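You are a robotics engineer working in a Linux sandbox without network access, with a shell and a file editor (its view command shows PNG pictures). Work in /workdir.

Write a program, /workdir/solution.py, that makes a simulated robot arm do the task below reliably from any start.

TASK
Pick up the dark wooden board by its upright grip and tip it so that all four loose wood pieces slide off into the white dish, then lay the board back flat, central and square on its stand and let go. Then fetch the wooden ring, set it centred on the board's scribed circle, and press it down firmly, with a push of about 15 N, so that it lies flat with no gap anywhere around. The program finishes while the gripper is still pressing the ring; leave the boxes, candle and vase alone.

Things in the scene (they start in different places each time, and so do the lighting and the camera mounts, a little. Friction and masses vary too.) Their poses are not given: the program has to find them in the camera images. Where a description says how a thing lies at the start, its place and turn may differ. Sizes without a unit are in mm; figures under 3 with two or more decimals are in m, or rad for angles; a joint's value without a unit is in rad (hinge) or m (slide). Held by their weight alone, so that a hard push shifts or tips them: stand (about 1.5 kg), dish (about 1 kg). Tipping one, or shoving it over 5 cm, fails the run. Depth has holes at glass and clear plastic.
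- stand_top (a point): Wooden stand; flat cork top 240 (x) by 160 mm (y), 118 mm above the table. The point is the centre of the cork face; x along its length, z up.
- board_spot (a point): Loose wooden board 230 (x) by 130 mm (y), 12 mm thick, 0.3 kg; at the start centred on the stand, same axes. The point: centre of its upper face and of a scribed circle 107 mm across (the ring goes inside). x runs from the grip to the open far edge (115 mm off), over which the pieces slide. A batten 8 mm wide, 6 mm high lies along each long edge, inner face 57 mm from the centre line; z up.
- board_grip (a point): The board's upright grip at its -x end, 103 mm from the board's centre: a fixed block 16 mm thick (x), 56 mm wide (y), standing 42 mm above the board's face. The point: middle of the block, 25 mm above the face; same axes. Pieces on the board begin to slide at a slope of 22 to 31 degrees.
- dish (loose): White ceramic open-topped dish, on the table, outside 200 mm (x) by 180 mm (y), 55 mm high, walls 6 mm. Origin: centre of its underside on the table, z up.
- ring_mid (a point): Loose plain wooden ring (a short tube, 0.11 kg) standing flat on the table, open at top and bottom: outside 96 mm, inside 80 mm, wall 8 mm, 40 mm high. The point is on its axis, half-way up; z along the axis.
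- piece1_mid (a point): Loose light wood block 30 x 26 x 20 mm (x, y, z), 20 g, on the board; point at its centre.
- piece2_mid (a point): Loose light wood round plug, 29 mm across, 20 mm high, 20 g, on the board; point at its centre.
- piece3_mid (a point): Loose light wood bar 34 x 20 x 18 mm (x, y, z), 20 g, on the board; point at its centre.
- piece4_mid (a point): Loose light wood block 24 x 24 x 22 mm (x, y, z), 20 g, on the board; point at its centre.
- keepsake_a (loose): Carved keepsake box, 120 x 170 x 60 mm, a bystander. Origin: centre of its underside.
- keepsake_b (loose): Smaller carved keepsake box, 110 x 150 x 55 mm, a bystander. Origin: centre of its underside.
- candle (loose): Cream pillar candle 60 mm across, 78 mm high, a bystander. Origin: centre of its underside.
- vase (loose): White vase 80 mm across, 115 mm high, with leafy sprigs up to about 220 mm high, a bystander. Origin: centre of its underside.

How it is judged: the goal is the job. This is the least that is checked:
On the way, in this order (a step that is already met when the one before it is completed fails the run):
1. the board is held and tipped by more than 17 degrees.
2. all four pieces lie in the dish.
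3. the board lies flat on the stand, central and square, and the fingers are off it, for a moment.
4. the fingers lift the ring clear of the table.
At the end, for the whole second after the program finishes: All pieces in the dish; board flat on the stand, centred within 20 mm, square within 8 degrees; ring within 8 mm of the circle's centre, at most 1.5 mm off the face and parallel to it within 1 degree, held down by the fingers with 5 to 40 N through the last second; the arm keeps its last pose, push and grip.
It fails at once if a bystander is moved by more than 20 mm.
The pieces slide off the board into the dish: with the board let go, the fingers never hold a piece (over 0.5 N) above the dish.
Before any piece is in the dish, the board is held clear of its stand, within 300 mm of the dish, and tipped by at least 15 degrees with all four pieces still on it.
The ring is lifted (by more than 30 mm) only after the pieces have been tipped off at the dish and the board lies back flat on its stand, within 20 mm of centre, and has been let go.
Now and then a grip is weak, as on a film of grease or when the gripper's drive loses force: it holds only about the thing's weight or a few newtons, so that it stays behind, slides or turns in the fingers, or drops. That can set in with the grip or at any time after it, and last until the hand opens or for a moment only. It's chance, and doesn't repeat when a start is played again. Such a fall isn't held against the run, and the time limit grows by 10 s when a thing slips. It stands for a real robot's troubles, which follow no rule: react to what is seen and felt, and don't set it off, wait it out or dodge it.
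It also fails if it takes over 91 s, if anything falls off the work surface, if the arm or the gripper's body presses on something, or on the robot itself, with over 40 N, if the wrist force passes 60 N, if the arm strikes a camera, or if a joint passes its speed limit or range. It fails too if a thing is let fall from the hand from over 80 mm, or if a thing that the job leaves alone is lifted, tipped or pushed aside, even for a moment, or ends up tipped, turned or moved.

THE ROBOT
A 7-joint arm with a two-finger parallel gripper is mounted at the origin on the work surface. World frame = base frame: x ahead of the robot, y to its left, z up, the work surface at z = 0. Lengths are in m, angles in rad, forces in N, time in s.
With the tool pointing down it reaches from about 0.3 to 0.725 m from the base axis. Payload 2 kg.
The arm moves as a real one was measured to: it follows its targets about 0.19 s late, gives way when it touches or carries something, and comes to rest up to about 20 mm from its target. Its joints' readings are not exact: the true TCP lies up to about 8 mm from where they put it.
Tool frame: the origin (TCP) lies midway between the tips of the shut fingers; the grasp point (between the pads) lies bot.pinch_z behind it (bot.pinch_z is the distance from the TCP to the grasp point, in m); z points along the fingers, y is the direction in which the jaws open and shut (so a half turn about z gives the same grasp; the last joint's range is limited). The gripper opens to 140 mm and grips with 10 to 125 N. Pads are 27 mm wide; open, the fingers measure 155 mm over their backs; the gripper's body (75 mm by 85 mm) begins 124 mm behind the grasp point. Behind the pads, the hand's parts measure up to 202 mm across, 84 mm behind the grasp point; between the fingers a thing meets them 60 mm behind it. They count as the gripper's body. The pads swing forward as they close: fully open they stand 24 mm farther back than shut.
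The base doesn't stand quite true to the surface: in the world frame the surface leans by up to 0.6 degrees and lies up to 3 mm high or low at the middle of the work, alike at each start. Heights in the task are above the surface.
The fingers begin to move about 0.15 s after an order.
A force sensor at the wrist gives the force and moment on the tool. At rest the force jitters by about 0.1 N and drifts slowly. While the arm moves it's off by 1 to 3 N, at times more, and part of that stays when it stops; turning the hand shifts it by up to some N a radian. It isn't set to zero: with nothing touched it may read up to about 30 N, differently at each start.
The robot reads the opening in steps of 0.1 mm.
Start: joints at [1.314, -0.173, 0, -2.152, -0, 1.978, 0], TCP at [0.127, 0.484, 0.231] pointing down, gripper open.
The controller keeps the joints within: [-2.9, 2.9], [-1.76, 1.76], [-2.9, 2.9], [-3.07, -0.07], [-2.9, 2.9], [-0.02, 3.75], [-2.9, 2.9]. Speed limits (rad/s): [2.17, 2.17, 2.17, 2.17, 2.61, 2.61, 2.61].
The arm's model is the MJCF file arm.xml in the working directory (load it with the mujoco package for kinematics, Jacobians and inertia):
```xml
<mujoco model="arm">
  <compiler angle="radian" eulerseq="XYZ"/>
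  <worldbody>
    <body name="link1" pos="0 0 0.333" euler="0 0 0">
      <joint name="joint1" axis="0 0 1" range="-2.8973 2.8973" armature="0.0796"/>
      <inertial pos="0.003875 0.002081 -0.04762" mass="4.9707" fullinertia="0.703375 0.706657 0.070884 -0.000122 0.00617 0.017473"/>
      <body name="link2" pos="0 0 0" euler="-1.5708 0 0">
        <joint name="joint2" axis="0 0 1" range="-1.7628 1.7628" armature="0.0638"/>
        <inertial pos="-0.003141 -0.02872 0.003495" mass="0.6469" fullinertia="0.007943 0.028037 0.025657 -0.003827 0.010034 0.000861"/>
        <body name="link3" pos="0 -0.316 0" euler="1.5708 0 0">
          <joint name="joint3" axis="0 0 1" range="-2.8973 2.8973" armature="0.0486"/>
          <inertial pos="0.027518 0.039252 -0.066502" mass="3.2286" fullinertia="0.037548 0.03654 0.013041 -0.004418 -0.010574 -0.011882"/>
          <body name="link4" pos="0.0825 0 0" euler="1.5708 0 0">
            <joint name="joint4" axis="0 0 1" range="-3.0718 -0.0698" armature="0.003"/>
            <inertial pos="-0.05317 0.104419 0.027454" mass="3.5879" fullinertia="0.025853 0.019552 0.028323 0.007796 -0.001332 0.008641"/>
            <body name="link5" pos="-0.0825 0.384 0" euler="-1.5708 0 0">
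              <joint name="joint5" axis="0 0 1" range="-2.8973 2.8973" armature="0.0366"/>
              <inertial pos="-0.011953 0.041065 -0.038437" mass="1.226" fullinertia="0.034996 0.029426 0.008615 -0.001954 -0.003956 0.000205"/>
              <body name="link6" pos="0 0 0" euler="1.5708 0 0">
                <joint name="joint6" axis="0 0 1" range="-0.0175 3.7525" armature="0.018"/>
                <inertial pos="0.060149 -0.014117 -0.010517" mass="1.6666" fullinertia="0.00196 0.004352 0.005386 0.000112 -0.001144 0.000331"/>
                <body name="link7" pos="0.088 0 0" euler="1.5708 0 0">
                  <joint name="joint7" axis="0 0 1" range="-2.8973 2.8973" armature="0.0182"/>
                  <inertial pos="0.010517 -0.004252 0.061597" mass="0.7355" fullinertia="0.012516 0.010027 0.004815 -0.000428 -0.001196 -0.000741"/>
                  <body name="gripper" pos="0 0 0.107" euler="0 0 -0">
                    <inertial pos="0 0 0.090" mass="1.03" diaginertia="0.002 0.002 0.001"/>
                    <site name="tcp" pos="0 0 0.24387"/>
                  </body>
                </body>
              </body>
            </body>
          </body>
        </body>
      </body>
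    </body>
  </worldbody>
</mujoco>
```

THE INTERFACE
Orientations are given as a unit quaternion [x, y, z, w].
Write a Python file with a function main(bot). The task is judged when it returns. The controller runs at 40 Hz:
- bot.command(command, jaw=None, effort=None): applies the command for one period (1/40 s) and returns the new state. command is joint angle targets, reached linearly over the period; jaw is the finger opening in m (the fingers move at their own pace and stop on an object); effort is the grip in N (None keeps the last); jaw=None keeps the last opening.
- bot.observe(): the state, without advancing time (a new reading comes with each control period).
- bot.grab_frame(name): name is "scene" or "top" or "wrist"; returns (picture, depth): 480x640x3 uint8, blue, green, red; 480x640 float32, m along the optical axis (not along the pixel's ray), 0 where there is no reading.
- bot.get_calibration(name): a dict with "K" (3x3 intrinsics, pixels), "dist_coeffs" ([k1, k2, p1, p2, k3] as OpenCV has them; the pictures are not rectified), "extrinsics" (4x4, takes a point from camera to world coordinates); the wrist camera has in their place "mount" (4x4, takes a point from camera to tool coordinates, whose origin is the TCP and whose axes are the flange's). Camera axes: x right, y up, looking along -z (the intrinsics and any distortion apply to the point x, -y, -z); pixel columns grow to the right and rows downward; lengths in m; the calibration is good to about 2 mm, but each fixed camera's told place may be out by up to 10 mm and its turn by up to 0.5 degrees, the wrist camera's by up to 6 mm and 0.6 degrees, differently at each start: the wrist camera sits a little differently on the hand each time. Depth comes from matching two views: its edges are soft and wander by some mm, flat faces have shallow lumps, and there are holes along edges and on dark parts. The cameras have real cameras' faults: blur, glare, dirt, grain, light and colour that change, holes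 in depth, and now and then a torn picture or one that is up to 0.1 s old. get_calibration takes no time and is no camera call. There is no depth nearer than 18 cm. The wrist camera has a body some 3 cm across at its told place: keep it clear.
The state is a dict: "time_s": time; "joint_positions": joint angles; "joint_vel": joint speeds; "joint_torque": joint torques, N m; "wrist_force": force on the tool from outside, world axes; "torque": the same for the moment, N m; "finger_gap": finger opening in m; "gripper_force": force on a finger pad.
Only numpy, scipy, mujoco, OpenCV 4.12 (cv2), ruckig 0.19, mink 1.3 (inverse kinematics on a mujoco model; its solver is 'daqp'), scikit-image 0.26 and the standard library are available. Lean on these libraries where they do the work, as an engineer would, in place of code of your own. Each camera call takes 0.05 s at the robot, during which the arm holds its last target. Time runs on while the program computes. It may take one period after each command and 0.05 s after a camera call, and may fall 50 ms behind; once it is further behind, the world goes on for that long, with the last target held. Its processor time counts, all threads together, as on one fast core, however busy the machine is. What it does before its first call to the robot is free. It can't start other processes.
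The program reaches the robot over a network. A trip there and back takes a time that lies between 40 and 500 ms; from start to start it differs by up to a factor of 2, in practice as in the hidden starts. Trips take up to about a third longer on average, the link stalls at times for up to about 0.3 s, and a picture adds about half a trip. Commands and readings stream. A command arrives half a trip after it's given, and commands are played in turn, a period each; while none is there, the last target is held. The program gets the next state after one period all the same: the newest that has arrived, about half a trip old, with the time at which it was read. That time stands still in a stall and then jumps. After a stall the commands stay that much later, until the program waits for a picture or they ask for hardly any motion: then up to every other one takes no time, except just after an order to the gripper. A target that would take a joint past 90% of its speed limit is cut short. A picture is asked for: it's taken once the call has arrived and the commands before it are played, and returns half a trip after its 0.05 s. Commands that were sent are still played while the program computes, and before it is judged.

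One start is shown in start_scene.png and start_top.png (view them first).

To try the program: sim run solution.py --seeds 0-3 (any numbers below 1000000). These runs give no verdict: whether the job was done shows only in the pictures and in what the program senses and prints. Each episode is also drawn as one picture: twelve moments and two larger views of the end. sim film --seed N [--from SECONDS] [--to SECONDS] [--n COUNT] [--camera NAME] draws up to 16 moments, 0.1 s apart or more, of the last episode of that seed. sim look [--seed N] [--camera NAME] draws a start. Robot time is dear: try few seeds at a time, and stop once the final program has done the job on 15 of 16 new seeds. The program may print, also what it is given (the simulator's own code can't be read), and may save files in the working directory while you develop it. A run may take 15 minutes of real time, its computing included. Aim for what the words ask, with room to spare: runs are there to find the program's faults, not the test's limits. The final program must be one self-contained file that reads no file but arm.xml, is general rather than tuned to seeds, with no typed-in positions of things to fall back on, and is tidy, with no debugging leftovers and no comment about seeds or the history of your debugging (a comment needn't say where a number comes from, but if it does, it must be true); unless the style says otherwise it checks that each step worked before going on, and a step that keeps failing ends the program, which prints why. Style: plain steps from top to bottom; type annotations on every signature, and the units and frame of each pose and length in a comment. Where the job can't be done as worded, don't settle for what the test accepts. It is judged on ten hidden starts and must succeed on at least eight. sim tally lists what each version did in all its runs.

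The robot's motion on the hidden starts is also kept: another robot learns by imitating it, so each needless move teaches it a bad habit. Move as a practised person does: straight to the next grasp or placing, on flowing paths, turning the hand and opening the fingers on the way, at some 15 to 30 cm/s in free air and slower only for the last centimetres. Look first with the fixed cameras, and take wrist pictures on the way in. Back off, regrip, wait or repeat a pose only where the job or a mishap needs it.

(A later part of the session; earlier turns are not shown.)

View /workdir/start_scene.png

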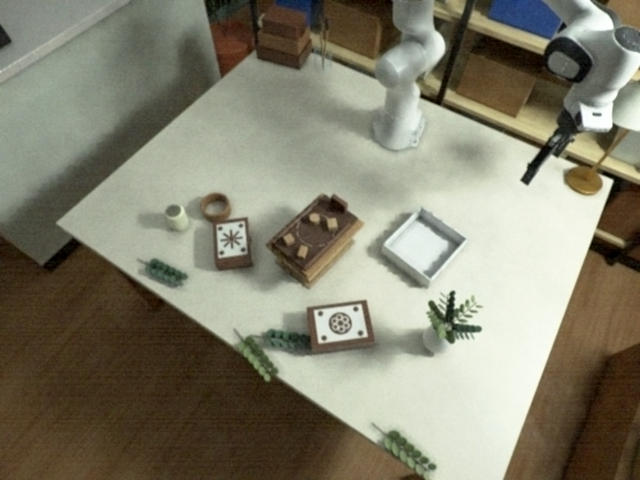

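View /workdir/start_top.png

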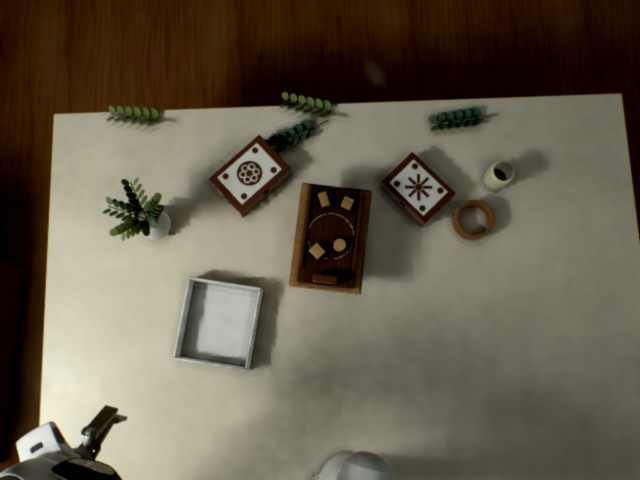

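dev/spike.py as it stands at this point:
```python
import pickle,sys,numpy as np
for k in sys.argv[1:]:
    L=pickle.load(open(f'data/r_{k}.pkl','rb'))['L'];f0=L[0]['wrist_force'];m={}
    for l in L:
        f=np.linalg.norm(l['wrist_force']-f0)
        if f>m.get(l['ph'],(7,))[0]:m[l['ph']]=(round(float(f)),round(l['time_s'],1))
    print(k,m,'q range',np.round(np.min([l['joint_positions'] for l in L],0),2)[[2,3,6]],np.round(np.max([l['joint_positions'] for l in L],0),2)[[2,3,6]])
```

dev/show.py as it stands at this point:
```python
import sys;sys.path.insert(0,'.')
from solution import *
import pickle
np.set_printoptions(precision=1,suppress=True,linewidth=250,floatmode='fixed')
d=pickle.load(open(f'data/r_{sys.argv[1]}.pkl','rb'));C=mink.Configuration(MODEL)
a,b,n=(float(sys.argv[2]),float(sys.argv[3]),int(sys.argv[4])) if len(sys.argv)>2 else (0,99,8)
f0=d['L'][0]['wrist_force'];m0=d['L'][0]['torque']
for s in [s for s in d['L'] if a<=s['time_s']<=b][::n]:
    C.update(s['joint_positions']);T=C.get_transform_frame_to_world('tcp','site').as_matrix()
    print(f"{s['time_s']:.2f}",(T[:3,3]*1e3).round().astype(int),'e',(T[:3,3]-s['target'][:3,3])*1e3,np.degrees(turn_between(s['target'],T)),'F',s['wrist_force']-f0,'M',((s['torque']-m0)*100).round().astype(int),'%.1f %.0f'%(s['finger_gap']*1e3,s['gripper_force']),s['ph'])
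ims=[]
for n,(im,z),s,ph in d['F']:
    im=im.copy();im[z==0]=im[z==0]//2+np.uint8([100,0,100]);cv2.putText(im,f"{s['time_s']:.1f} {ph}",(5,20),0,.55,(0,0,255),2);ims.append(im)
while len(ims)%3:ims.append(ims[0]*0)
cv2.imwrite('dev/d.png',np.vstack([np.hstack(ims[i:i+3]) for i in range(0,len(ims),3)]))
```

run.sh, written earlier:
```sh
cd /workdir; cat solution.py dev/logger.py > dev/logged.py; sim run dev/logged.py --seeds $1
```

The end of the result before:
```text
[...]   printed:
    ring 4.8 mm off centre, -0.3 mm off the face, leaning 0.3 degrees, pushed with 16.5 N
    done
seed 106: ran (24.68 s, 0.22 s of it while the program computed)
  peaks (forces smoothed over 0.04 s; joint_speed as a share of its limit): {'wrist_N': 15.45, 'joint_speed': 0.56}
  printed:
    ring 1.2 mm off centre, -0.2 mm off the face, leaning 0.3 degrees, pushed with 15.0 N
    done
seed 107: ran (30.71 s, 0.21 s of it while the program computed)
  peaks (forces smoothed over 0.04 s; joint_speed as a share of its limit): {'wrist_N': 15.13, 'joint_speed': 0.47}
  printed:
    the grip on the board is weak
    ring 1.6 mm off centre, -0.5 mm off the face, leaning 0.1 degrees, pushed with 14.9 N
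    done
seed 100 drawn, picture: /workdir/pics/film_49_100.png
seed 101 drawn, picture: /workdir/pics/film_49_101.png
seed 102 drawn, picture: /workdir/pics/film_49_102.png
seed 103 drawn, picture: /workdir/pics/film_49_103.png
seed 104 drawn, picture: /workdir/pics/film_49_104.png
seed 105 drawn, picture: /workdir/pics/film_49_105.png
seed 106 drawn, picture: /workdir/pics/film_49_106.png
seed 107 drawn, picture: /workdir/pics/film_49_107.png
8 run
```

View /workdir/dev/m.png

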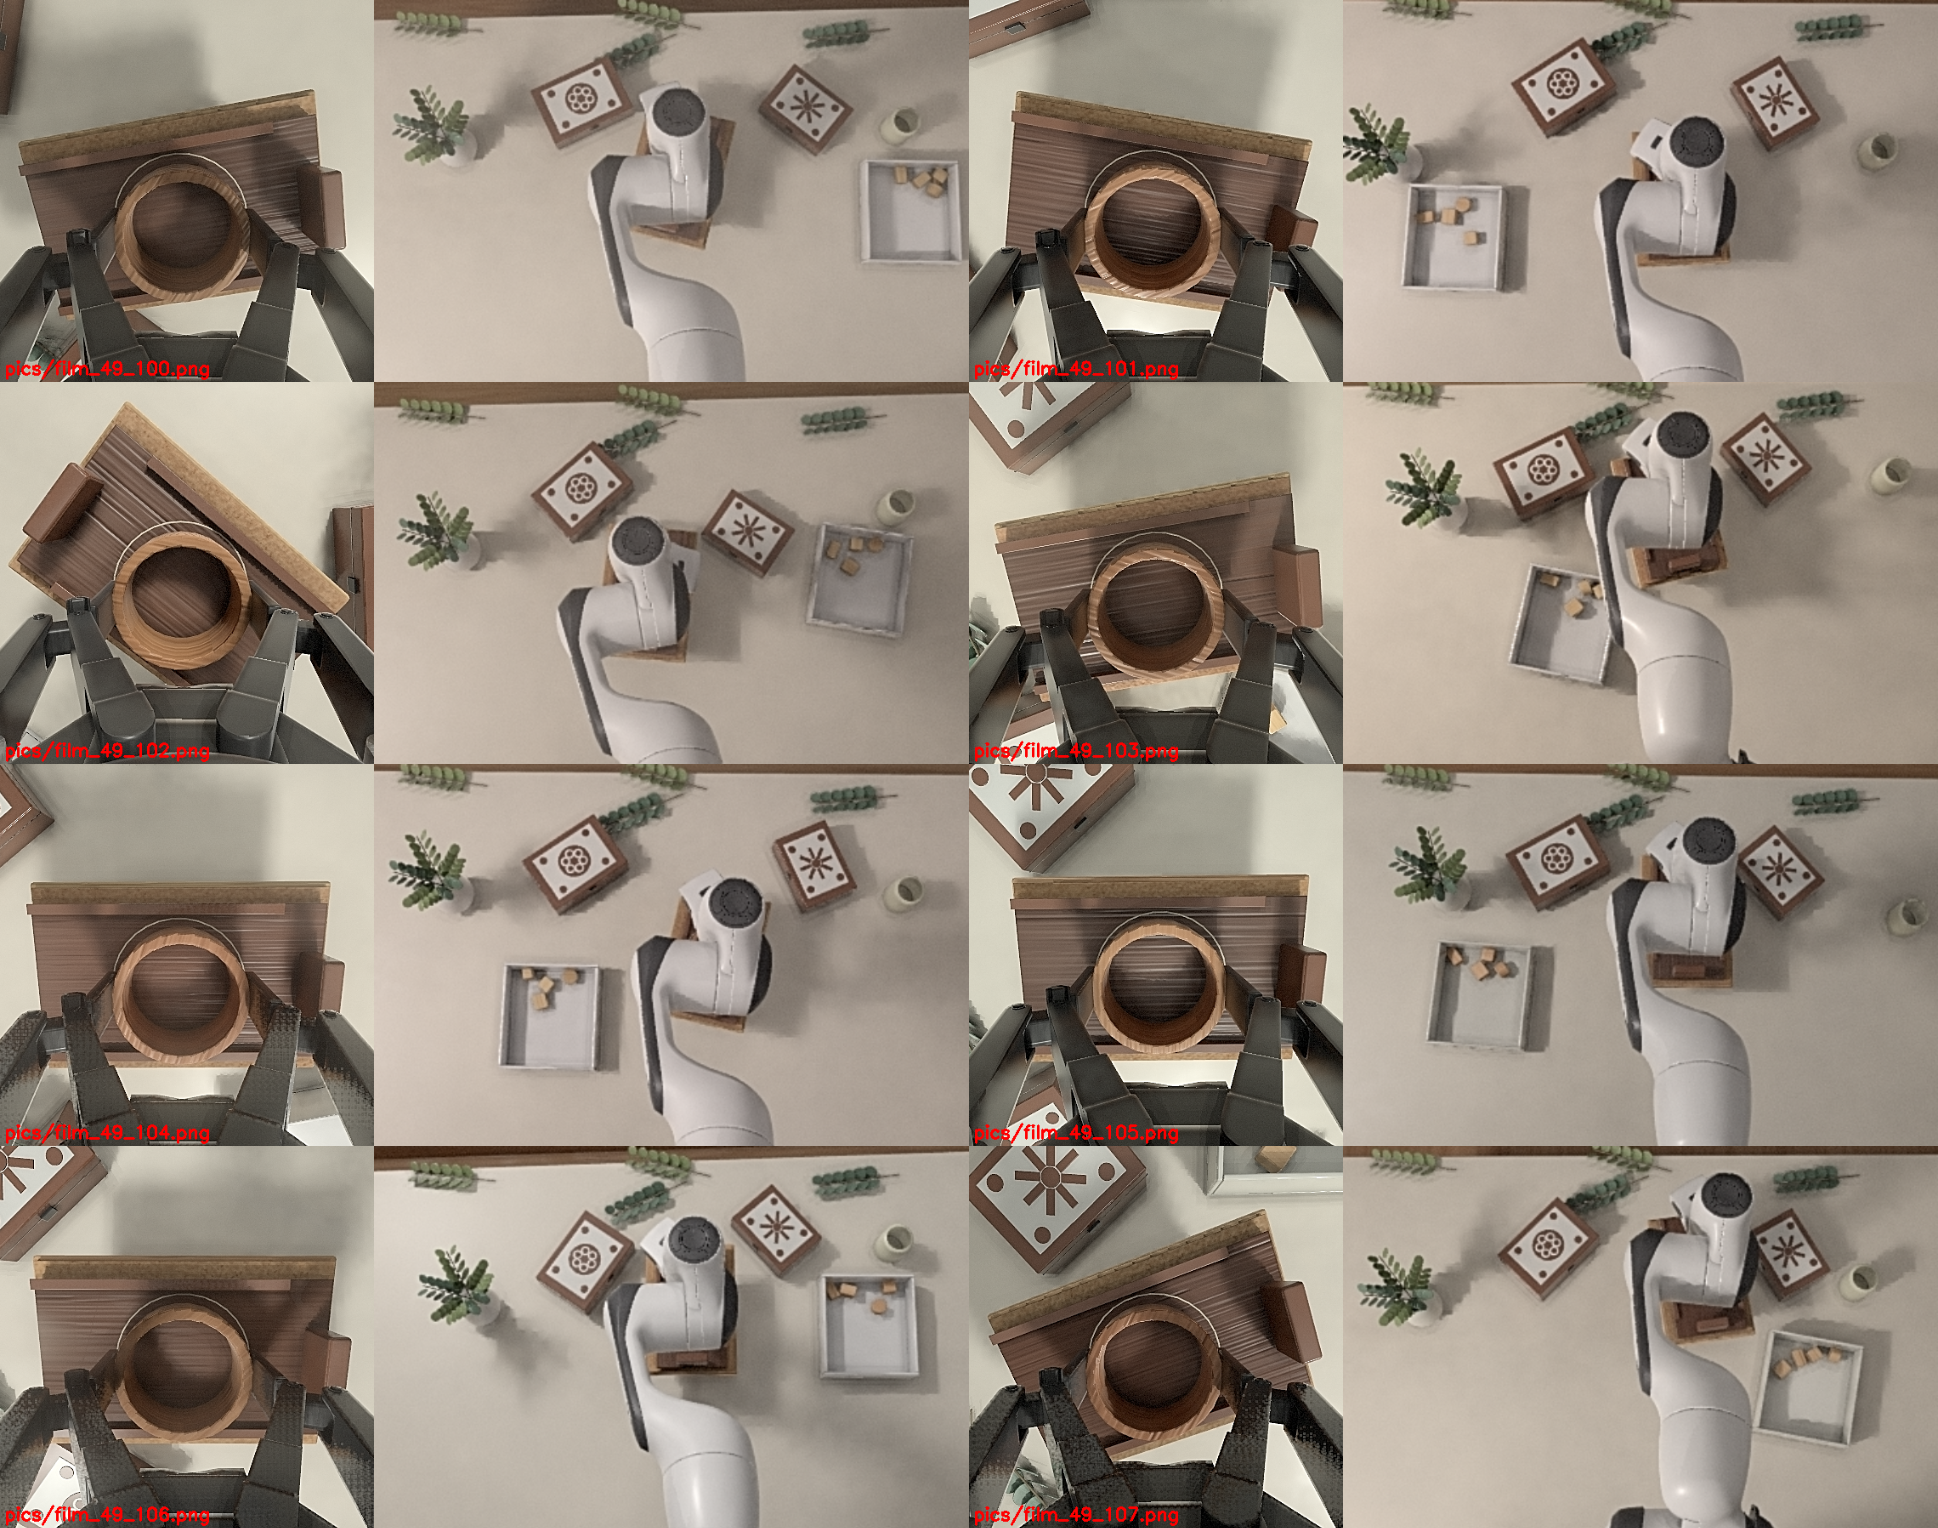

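```bash
cd /workdir; sim film --seed 102 --from 14 --to 26 --n 16 --camera wrist; sim film --seed 100 --from 19 --to 34 --n 16 --camera wrist; cp $(ls -t pics/part*_102.png|head -1) dev/a.png; cp $(ls -t pics/part*_100.png|head -1) dev/b.png; bash dev/run.sh 102-103;  bash dev/run.sh 100
```

View /workdir/dev/a.png

View /workdir/dev/b.png

```text
picture: /workdir/pics/part_4_102.png
picture: /workdir/pics/part_5_100.png
seed 102: ran (26.1 s, 0.25 s of it while the program computed)
  peaks (forces smoothed over 0.04 s; joint_speed as a share of its limit): {'wrist_N': 19.67, 'joint_speed': 0.68}
  printed:
    ring 1.1 mm off centre, -0.3 mm off the face, leaning 0.2 degrees, pushed with 16.3 N
    done
    log 50170
seed 103: ran (27.33 s, 0.3 s of it while the program computed)
  peaks (forces smoothed over 0.04 s; joint_speed as a share of its limit): {'wrist_N': 14.91, 'joint_speed': 0.42}
  printed:
    ring 2.4 mm off centre, -0.4 mm off the face, leaning 0.3 degrees, pushed with 15.0 N
    done
    log 31247
seed 102 drawn, picture: /workdir/pics/film_51_102.png
seed 103 drawn, picture: /workdir/pics/film_51_103.png
2 run
seed 100: ran (26.42 s, 0.33 s of it while the program computed)
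  peaks (forces smoothed over 0.04 s; joint_speed as a share of its limit): {'wrist_N': 14.81, 'joint_speed': 0.69}
  printed:
    ring 2.1 mm off centre, -0.4 mm off the face, leaning 0.3 degrees, pushed with 14.9 N
    done
    log 10485
seed 100 drawn, picture: /workdir/pics/film_52_100.png
1 run
```

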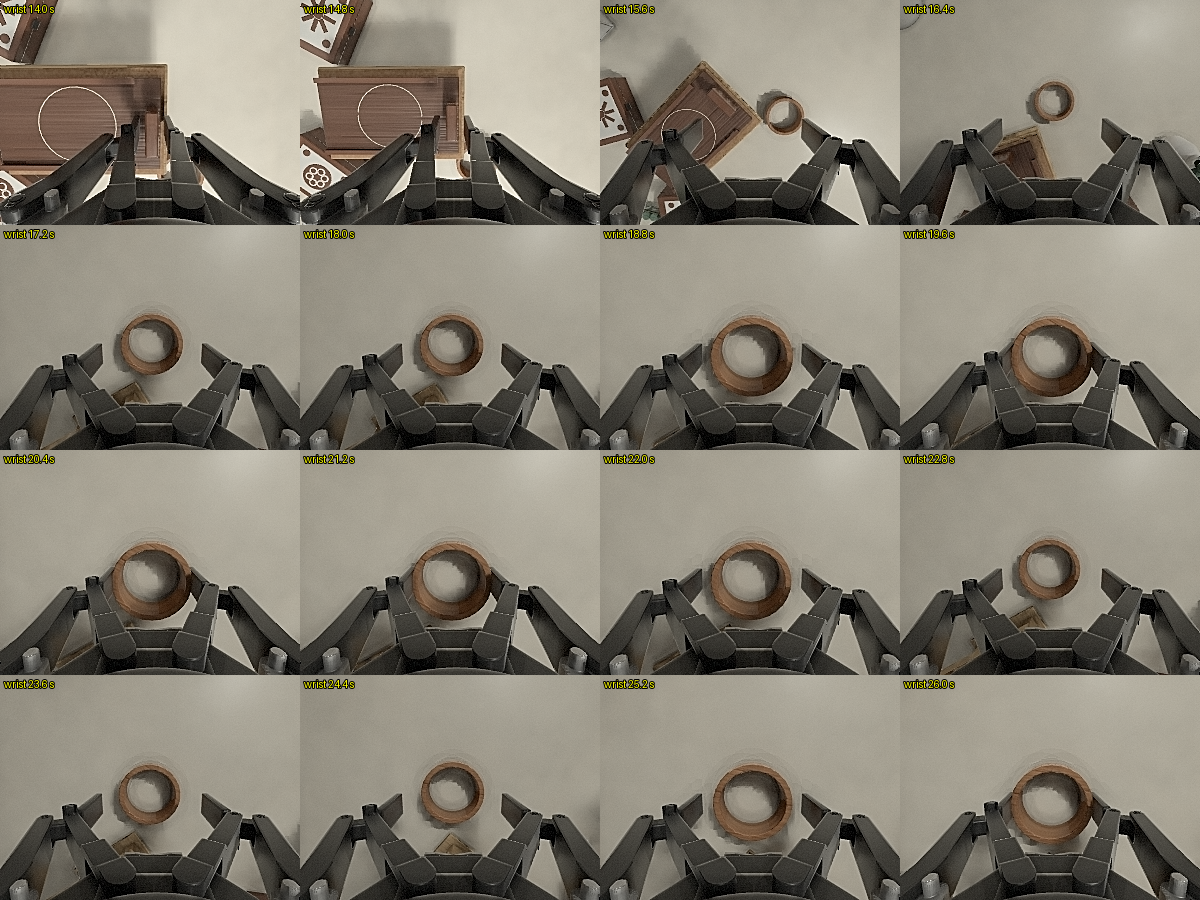

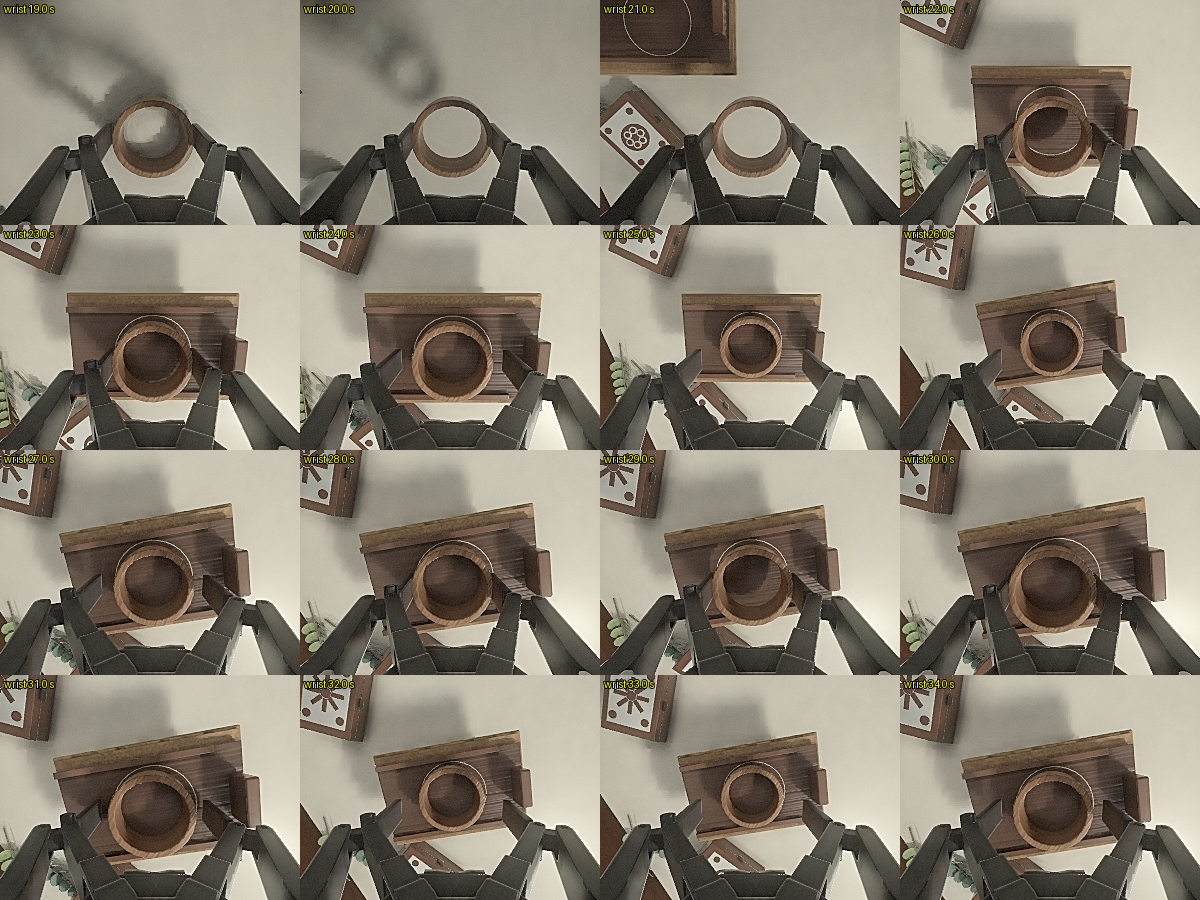

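```bash
cd /workdir; python dev/spike.py 50170 31247 10485; python dev/show.py 50170 13.5 26 4 | cut -c1-150
```

View /workdir/dev/d.png

```text
50170 {'take_board/grip/hold': (16, 4.9), 'press_ring': (17, 23.9), 'press_ring/hold': (16, 24.7)} q range [-0.01 -2.59 -2.11] [ 0.   -1.4   1.18]
31247 {'take_board/grip/hold': (15, 5.6), 'take_ring/grip/hold': (12, 19.8), 'press_ring': (15, 25.0), 'press_ring/hold': (15, 25.9)} q range [-0.01 -2.72 -2.5 ] [ 0.   -1.71  0.  ]
10485 {'take_board/grip/hold': (9, 5.1), 'lay_board/move': (29, 13.5), 'take_ring/grip/hold': (15, 19.1), 'press_ring': (15, 24.1), 'press_ring/hold': (15, 24.9)} q range [-0.01 -2.49 -2.18] [ 0.   -1.26  0.  ]
13.66 [424  89 139] e [0.0 1.1 1.5] [0.0 0.0 0.1] F [-2.1 -0.0 -0.5] M [-2 55  1] 16.9 0 release_board/release/hold
14.08 [424  89 137] e [-0.0  1.0 -0.3] [-0.0  0.1  0.1] F [-0.1  0.2  0.0] M [-1  5  1] 32.0 0 reach_for_ring/move
14.18 [424  89 137] e [-0.0  1.0 -2.5] [-0.0  0.1  0.1] F [-0.1  0.1  0.0] M [-1  4  0] 32.0 0 reach_for_ring/move
14.26 [424  89 137] e [ -0.0   1.0 -10.4] [-0.0  0.1  0.1] F [-0.1  0.1  0.1] M [-1  5  0] 32.0 0 reach_for_ring/move
14.38 [424  89 138] e [  0.0   1.0 -25.2] [-0.0  0.1  0.1] F [ 0.0  0.2 -0.2] M [0 4 1] 32.0 0 reach_for_ring/move
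14.48 [424  89 140] e [ -0.4   0.9 -44.2] [-0.0  0.2  0.1] F [ 0.2 -0.3 -1.2] M [-3  9  0] 32.0 0 reach_for_ring/move
14.59 [424  89 149] e [  0.2   0.9 -56.8] [-0.0  0.1  0.1] F [ 0.3  0.4 -1.8] M [-2  2  0] 32.0 0 reach_for_ring/move
14.68 [424  89 161] e [  0.3  -0.1 -58.8] [-0.0  0.1  0.8] F [-0.1  0.3 -1.9] M [-2  3  0] 32.0 0 reach_for_ring/move
14.77 [424  88 179] e [  1.4  -5.0 -46.0] [-0.1  0.1  4.7] F [-0.6  0.2 -0.7] M [-1  1  1] 32.0 0 reach_for_ring/move
14.88 [424  88 204] e [  3.8 -13.4 -24.5] [-0.2  0.0 11.6] F [-0.5  0.1  1.6] M [-1  4  0] 32.0 0 reach_for_ring/move
14.96 [424  88 219] e [  6.8 -22.9 -12.7] [-0.2 -0.1 19.5] F [ 0.0 -0.7  1.4] M [-3  5  9] 32.0 0 reach_for_ring/move
15.08 [423  91 227] e [  8.3 -29.1  -6.1] [-0.3 -0.2 23.4] F [ 0.4 -0.1  0.3] M [-11   4   4] 34.4 0 reach_for_ring/move
15.14 [421  95 228] e [  9.6 -34.7  -5.9] [-0.3 -0.1 28.0] F [-0.3 -0.1 -0.3] M [-12   4   3] 48.1 0 reach_for_ring/move
15.28 [417 110 231] e [  8.4 -29.7  -3.8] [-0.3 -0.0 25.2] F [-0.5  0.8  0.3] M [1 8 0] 83.5 0 reach_for_ring/move
15.38 [415 120 232] e [  8.7 -29.8  -2.6] [-0.3 -0.1 26.0] F [-0.5 -0.4  0.8] M [1 8 1] 106.4 0 reach_for_ring/move
15.46 [412 128 233] e [  9.3 -31.2  -1.5] [-0.3 -0.1 27.4] F [-0.8  0.5  0.1] M [-1  8  1] 123.5 0 reach_for_ring/move
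15.58 [409 139 235] e [  8.7 -29.1   0.1] [-0.3 -0.2 25.4] F [ 0.6 -0.1  1.2] M [0 8 1] 124.0 0 reach_for_ring/move
15.65 [407 145 235] e [  9.7 -32.5   1.2] [-0.3 -0.3 28.1] F [0.2 0.8 0.1] M [ 1 10  0] 124.0 0 reach_for_ring/move
15.78 [404 157 236] e [  9.4 -30.3   2.4] [-0.3 -0.3 26.1] F [ 0.9  0.7 -0.3] M [ 0 10  0] 124.0 0 reach_for_ring/move
15.88 [401 168 235] e [  9.2 -29.4   3.7] [-0.3 -0.3 25.4] F [1.0 0.0 0.3] M [ 2 11  1] 124.0 0 reach_for_ring/move
15.97 [398 176 235] e [  9.5 -30.9   6.0] [-0.3 -0.2 26.8] F [ 0.5 -0.0  0.3] M [ 3 10  2] 124.0 0 reach_for_ring/move
16.07 [395 186 234] e [  8.8 -30.3   9.4] [-0.4 -0.2 26.0] F [ 0.4 -1.0 -0.2] M [ 2 14  1] 124.0 0 reach_for_ring/move
16.19 [392 197 232] e [  8.4 -26.7  14.0] [-0.3 -0.3 23.1] F [-0.3 -0.6 -0.4] M [ 4 11  0] 124.0 0 reach_for_ring/move
16.29 [389 207 229] e [  7.2 -22.0  20.5] [-0.3 -0.3 19.1] F [-0.4  0.1  0.0] M [ 6 13  2] 124.0 0 reach_for_ring/move
16.38 [387 215 226] e [  5.4 -14.1  35.1] [-0.2 -0.3 12.5] F [1.1 0.7 1.6] M [ 8 12  2] 124.0 0 reach_for_ring/move
16.48 [385 224 219] e [ 3.3 -5.8 56.1] [-0.2 -0.4  5.8] F [0.1 0.6 1.1] M [15 15 -1] 124.0 0 reach_for_ring/move
16.56 [384 227 213] e [ 2.2 -2.0 79.1] [-0.2 -0.4  2.5] F [-0.1  1.4  1.3] M [13 17  0] 124.0 0 reach_for_ring/move
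16.69 [384 230 191] e [ 2.3  0.4 84.0] [-0.1 -0.4  0.5] F [ 0.8 -0.1  2.6] M [ 3 11  3] 124.0 0 reach_for_ring/move
16.77 [384 230 171] e [ 2.6  0.7 83.5] [-0.1 -0.4  0.4] F [0.5 0.2 1.6] M [ 7 11  2] 124.0 0 reach_for_ring/move
16.89 [384 230 132] e [ 2.2  0.7 56.9] [-0.1 -0.3  0.3] F [ 0.6  0.7 -0.6] M [ 9 14  3] 124.0 0 reach_for_ring/move
16.98 [383 230 106] e [ 1.5  0.5 37.3] [-0.1 -0.3  0.2] F [ 0.8  0.2 -2.5] M [ 6 12  2] 124.0 0 reach_for_ring/move
17.08 [383 230  86] e [ 1.0  0.3 18.1] [-0.1 -0.2  0.2] F [-0.2  0.5 -2.1] M [ 9 14  3] 124.0 0 reach_for_ring/move
17.16 [383 230  76] e [0.8 0.3 8.3] [-0.1 -0.2  0.2] F [ 0.4 -0.5 -1.2] M [ 8 13  2] 124.0 0 reach_for_ring/look/hold
17.28 [383 230  69] e [0.8 0.3 0.9] [-0.1 -0.2  0.2] F [ 0.4  0.1 -1.1] M [ 8 13  2] 124.0 0 reach_for_ring/look/hold
17.72 [383 230  68] e [0.8 0.5 1.1] [-0.0 -0.2  0.1] F [0.4 0.1 0.1] M [ 9 12  2] 124.0 0 take_ring/move
17.82 [383 230  68] e [ 0.5 -0.4  5.7] [-0.0 -0.2  0.1] F [0.5 0.2 0.1] M [ 9 10  1] 124.0 0 take_ring/move
17.92 [383 230  68] e [-0.0 -2.0 16.2] [-0.1 -0.1  0.1] F [0.5 0.1 0.4] M [ 8 12  2] 124.0 0 take_ring/move
18.00 [383 230  67] e [-0.4 -3.2 28.6] [-0.1 -0.1  0.1] F [ 0.7 -0.1  0.6] M [ 8 13  2] 124.0 0 take_ring/move
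18.10 [383 231  61] e [-0.0 -3.4 34.9] [-0.0 -0.1  0.0] F [-0.3  0.6  1.2] M [ 7 11  2] 124.0 0 take_ring/move
18.22 [384 232  47] e [ 0.4 -2.8 29.7] [ 0.0 -0.2  0.0] F [-0.2  0.5  0.8] M [10 13  3] 124.0 0 take_ring/move
18.32 [384 232  32] e [ 0.2 -2.4 22.0] [ 0.0 -0.2 -0.0] F [-0.3  0.0 -0.3] M [ 7 13  2] 124.0 0 take_ring/move
18.42 [383 232  21] e [-0.0 -2.2 15.1] [-0.0 -0.1 -0.0] F [ 0.8  0.1 -0.9] M [ 9 14  2] 124.0 0 take_ring/move
18.52 [384 233  14] e [ 0.4 -1.7  9.6] [-0.0 -0.1 -0.0] F [ 0.9 -0.2 -0.3] M [ 9 11  2] 124.0 0 take_ring/move
18.61 [384 233  10] e [ 0.8 -1.4  5.3] [ 0.0 -0.1  0.0] F [ 0.3 -0.1  0.1] M [ 8 11  2] 124.0 0 take_ring/move
18.71 [384 233   6] e [ 0.9 -1.2  2.1] [-0.0 -0.1  0.0] F [ 0.3  0.3 -0.3] M [10 13  2] 124.0 0 take_ring/grip
18.80 [384 233   5] e [ 0.8 -1.1  0.8] [-0.0 -0.1  0.0] F [ 0.4  0.2 -0.1] M [ 9 12  3] 124.0 0 take_ring/grip
18.91 [384 234   5] e [ 0.6 -1.0  0.5] [-0.0 -0.1  0.0] F [ 0.4  0.2 -0.0] M [ 8 12  2] 124.0 0 take_ring/grip/hold
19.02 [384 234   5] e [ 0.6 -0.9  0.4] [-0.0 -0.1  0.0] F [ 0.6  0.4 -0.1] M [ 9 12  2] 114.4 0 take_ring/grip/hold
19.12 [384 234   5] e [ 0.7 -0.8  0.4] [-0.0 -0.1  0.0] F [-0.3 -0.1  1.1] M [15 14  2] 96.5 2 take_ring/grip/hold
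19.22 [385 234   6] e [ 1.5 -0.2  1.4] [ 0.1 -0.2  0.0] F [ 0.3 -0.2  3.4] M [-7 29  2] 93.7 64 bring_ring/move
19.32 [385 234   6] e [ 1.6 -0.2  0.1] [ 0.1 -0.2  0.0] F [ 0.5 -0.1  4.0] M [-8 30  3] 93.7 64 bring_ring/move
19.42 [385 234   6] e [ 1.7 -0.5 -6.1] [ 0.1 -0.2  0.0] F [0.4 0.1 4.1] M [-8 32  2] 93.7 64 bring_ring/move
19.50 [385 234   6] e [  1.9  -0.9 -19.2] [ 0.1 -0.2  0.0] F [0.2 0.1 4.1] M [-11  36   2] 93.7 64 bring_ring/move
19.61 [385 234   6] e [  1.7  -1.2 -38.7] [ 0.1 -0.2  0.0] F [ 1.1  0.3 -1.5] M [10  9  3] 93.6 64 bring_ring/move
19.72 [383 234  12] e [ -0.1  -2.0 -59.7] [-0.1  0.1  0.0] F [-0.2  0.2 -2.9] M [ 4 18  0] 93.6 64 bring_ring/move
19.81 [383 235  25] e [  0.1  -1.2 -76.7] [-0.2  0.3  0.0] F [-0.0  0.2 -2.3] M [ 9 14  2] 93.6 64 bring_ring/move
19.90 [385 236  44] e [  1.6   0.2 -87.0] [-0.3  0.3  0.1] F [ 0.9  0.2 -2.9] M [12  8  2] 93.6 64 bring_ring/move
20.00 [386 237  72] e [  3.1   1.2 -87.5] [-0.3  0.3  0.0] F [ 0.9  0.4 -2.0] M [13  7  3] 93.6 64 bring_ring/move
20.12 [387 237 108] e [  4.0   1.7 -70.8] [-0.2  0.2  0.0] F [ 1.1 -0.8 -0.4] M [11  5  1] 93.6 64 bring_ring/move
20.21 [386 237 135] e [ -1.0   5.9 -56.7] [-0.2  0.1  0.0] F [ 1.6 -0.4 -0.7] M [ 9 10  1] 93.6 64 bring_ring/move
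20.27 [386 236 151] e [-11.5  16.0 -48.4] [-0.2  0.1  0.0] F [ 0.3  0.0 -0.5] M [ 8 11  2] 93.6 64 bring_ring/move
20.42 [385 236 183] e [-28.9  33.0 -22.5] [-0.0 -0.1  0.0] F [-0.6  0.3  0.5] M [17 20  3] 93.6 64 bring_ring/move
20.47 [385 235 189] e [-48.4  53.4 -19.2] [ 0.1 -0.2 -0.0] F [-0.9  1.8 -0.1] M [31 32  2] 93.6 64 bring_ring/move
20.61 [394 224 198] e [-60.4  64.6 -10.6] [ 0.2 -0.3 -0.1] F [ 0.0  0.8 -0.5] M [15 17  2] 93.6 64 bring_ring/move
20.71 [403 212 202] e [-71.9  74.6  -5.8] [ 0.3 -0.3 -0.1] F [-0.9  2.0 -1.9] M [29 36  2] 93.6 64 bring_ring/move
20.81 [420 193 206] e [-75.1  77.5   2.6] [ 0.3 -0.4 -0.1] F [-0.6  0.3 -0.8] M [17 21  3] 93.6 64 bring_ring/move
20.92 [442 169 209] e [-69.1  70.9  13.8] [ 0.4 -0.6 -0.1] F [-0.5 -1.1 -1.2] M [ 7 12  2] 93.6 64 bring_ring/move
21.01 [461 148 209] e [-60.3  60.9  25.5] [ 0.4 -0.6 -0.1] F [ 0.7 -0.6 -1.0] M [ 6 13  3] 93.6 64 bring_ring/move
21.12 [482 124 207] e [-43.8  41.5  34.9] [ 0.2 -0.6 -0.0] F [0.7 0.5 0.6] M [ 3 18  2] 93.6 64 bring_ring/move
21.19 [496 109 204] e [-30.6  27.4  39.5] [ 0.1 -0.6 -0.0] F [ 1.8 -1.0 -0.4] M [-2  5  1] 93.6 64 bring_ring/move
21.32 [515  89 192] e [-12.0   8.5  31.7] [ 0.0 -0.6 -0.0] F [ 0.3 -2.1 -1.3] M [-12  -3   0] 93.6 64 bring_ring/move
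21.40 [522  83 181] e [-5.1  2.3 22.1] [ 0.0 -0.4 -0.0] F [ 1.4 -1.3 -1.4] M [-7 -2  2] 93.6 64 bring_ring/move
21.52 [526  81 167] e [-0.9 -0.1  8.4] [-0.0 -0.2  0.0] F [ 0.9 -0.0 -2.2] M [3 6 2] 93.6 64 bring_ring/view_ring_and_board/look/hold
21.62 [527  81 160] e [0.4 0.1 1.2] [-0.0 -0.1  0.0] F [ 1.1 -0.0 -1.7] M [7 8 1] 93.6 64 bring_ring/view_ring_and_board/look/hold
22.05 [528  81 158] e [ 1.0  0.2 -1.3] [-0.1 -0.1  0.0] F [ 0.3  0.3 -1.2] M [10 12  2] 93.6 64 press_ring/move
22.18 [528  81 158] e [ 0.9  0.6 -0.4] [-0.1 -0.0  0.0] F [ 0.4  0.2 -1.0] M [10 10  3] 93.6 64 press_ring/move
22.27 [528  81 158] e [0.5 1.9 3.9] [-0.1  0.1  0.0] F [ 0.4  0.2 -0.9] M [ 9 10  2] 93.6 64 press_ring/move
22.35 [528  81 158] e [ 0.1  3.3 10.5] [-0.1  0.3  0.0] F [ 0.3  0.2 -1.0] M [10 12  3] 93.6 64 press_ring/move
22.46 [528  81 156] e [ 0.2  3.6 15.3] [-0.1  0.4  0.0] F [ 0.2  0.4 -0.6] M [11 12  2] 93.6 64 press_ring/move
22.52 [529  80 154] e [ 0.5  3.1 16.9] [-0.1  0.3 -0.0] F [0.5 0.0 0.1] M [11 13  2] 93.6 64 press_ring/move
22.66 [529  78 146] e [ 1.3  1.1 10.1] [-0.0  0.1 -0.0] F [-0.3  0.3 -1.2] M [ 6 13  3] 93.6 64 press_ring/move
22.76 [529  77 140] e [1.3 0.3 4.0] [-0.0  0.1 -0.0] F [-0.0  0.0 -1.5] M [ 7 13  3] 93.6 64 press_ring/move
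22.84 [529  77 136] e [1.1 0.2 0.7] [-0.0  0.1 -0.0] F [ 0.1  0.0 -1.7] M [10 14  2] 93.6 64 press_ring
22.93 [529  77 135] e [ 1.2  0.2 -0.3] [-0.0  0.1 -0.0] F [0.3 0.1 0.1] M [12 18  1] 93.6 64 press_ring
23.07 [529  77 135] e [ 1.3  0.2 -0.3] [-0.0  0.0 -0.0] F [ 0.2  0.1 -0.3] M [ 7 21  3] 93.6 64 press_ring
23.17 [529  77 135] e [ 1.3  0.1 -0.4] [-0.0  0.0 -0.0] F [0.8 0.2 2.4] M [10 10  3] 93.6 65 press_ring
23.24 [529  77 135] e [ 1.2  0.1 -0.5] [-0.0  0.0 -0.0] F [1.0 0.3 3.9] M [9 7 3] 93.6 65 press_ring
23.36 [529  77 135] e [ 1.1  0.1 -0.6] [-0.0  0.0 -0.0] F [1.2 0.5 6.9] M [ 7 13  2] 93.6 65 press_ring
23.48 [529  77 135] e [ 1.0  0.1 -0.7] [-0.0  0.1 -0.0] F [ 1.1  0.5 10.0] M [ 8 20  2] 93.6 65 press_ring
23.57 [529  77 135] e [ 1.0  0.1 -0.7] [-0.0  0.1 -0.0] F [ 1.1  0.7 12.7] M [ 8 24  2] 93.6 65 press_ring
23.68 [529  77 135] e [ 0.9  0.1 -0.8] [-0.0  0.1 -0.0] F [ 0.9  0.7 15.0] M [ 6 26  1] 93.6 66 press_ring
23.73 [528  77 133] e [ 0.0 -0.1 -2.5] [-0.0  0.2  0.0] F [1.7 1.2 7.7] M [ 47 -41  -2] 92.5 61 press_ring
23.88 [528  77 132] e [ 0.0 -0.1 -3.9] [-0.0  0.2  0.0] F [ 0.1  0.8 16.7] M [ 8 51 -2] 92.5 66 press_ring
23.96 [528  77 132] e [ 0.0 -0.1 -3.9] [-0.0  0.2  0.0] F [ 0.1  1.0 16.4] M [15 51  0] 92.5 66 press_ring
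24.07 [528  77 132] e [ 0.0 -0.1 -3.9] [-0.0  0.2  0.0] F [ 0.3  1.0 16.2] M [12 49  0] 92.5 66 press_ring
24.16 [528  77 132] e [ 0.0 -0.1 -3.9] [-0.0  0.2  0.0] F [ 0.2  1.1 16.1] M [14 49  0] 92.5 66 press_ring
24.27 [528  77 132] e [ 0.0 -0.1 -3.9] [-0.0  0.2  0.0] F [ 0.1  0.9 16.2] M [13 50  0] 92.5 66 press_ring
```

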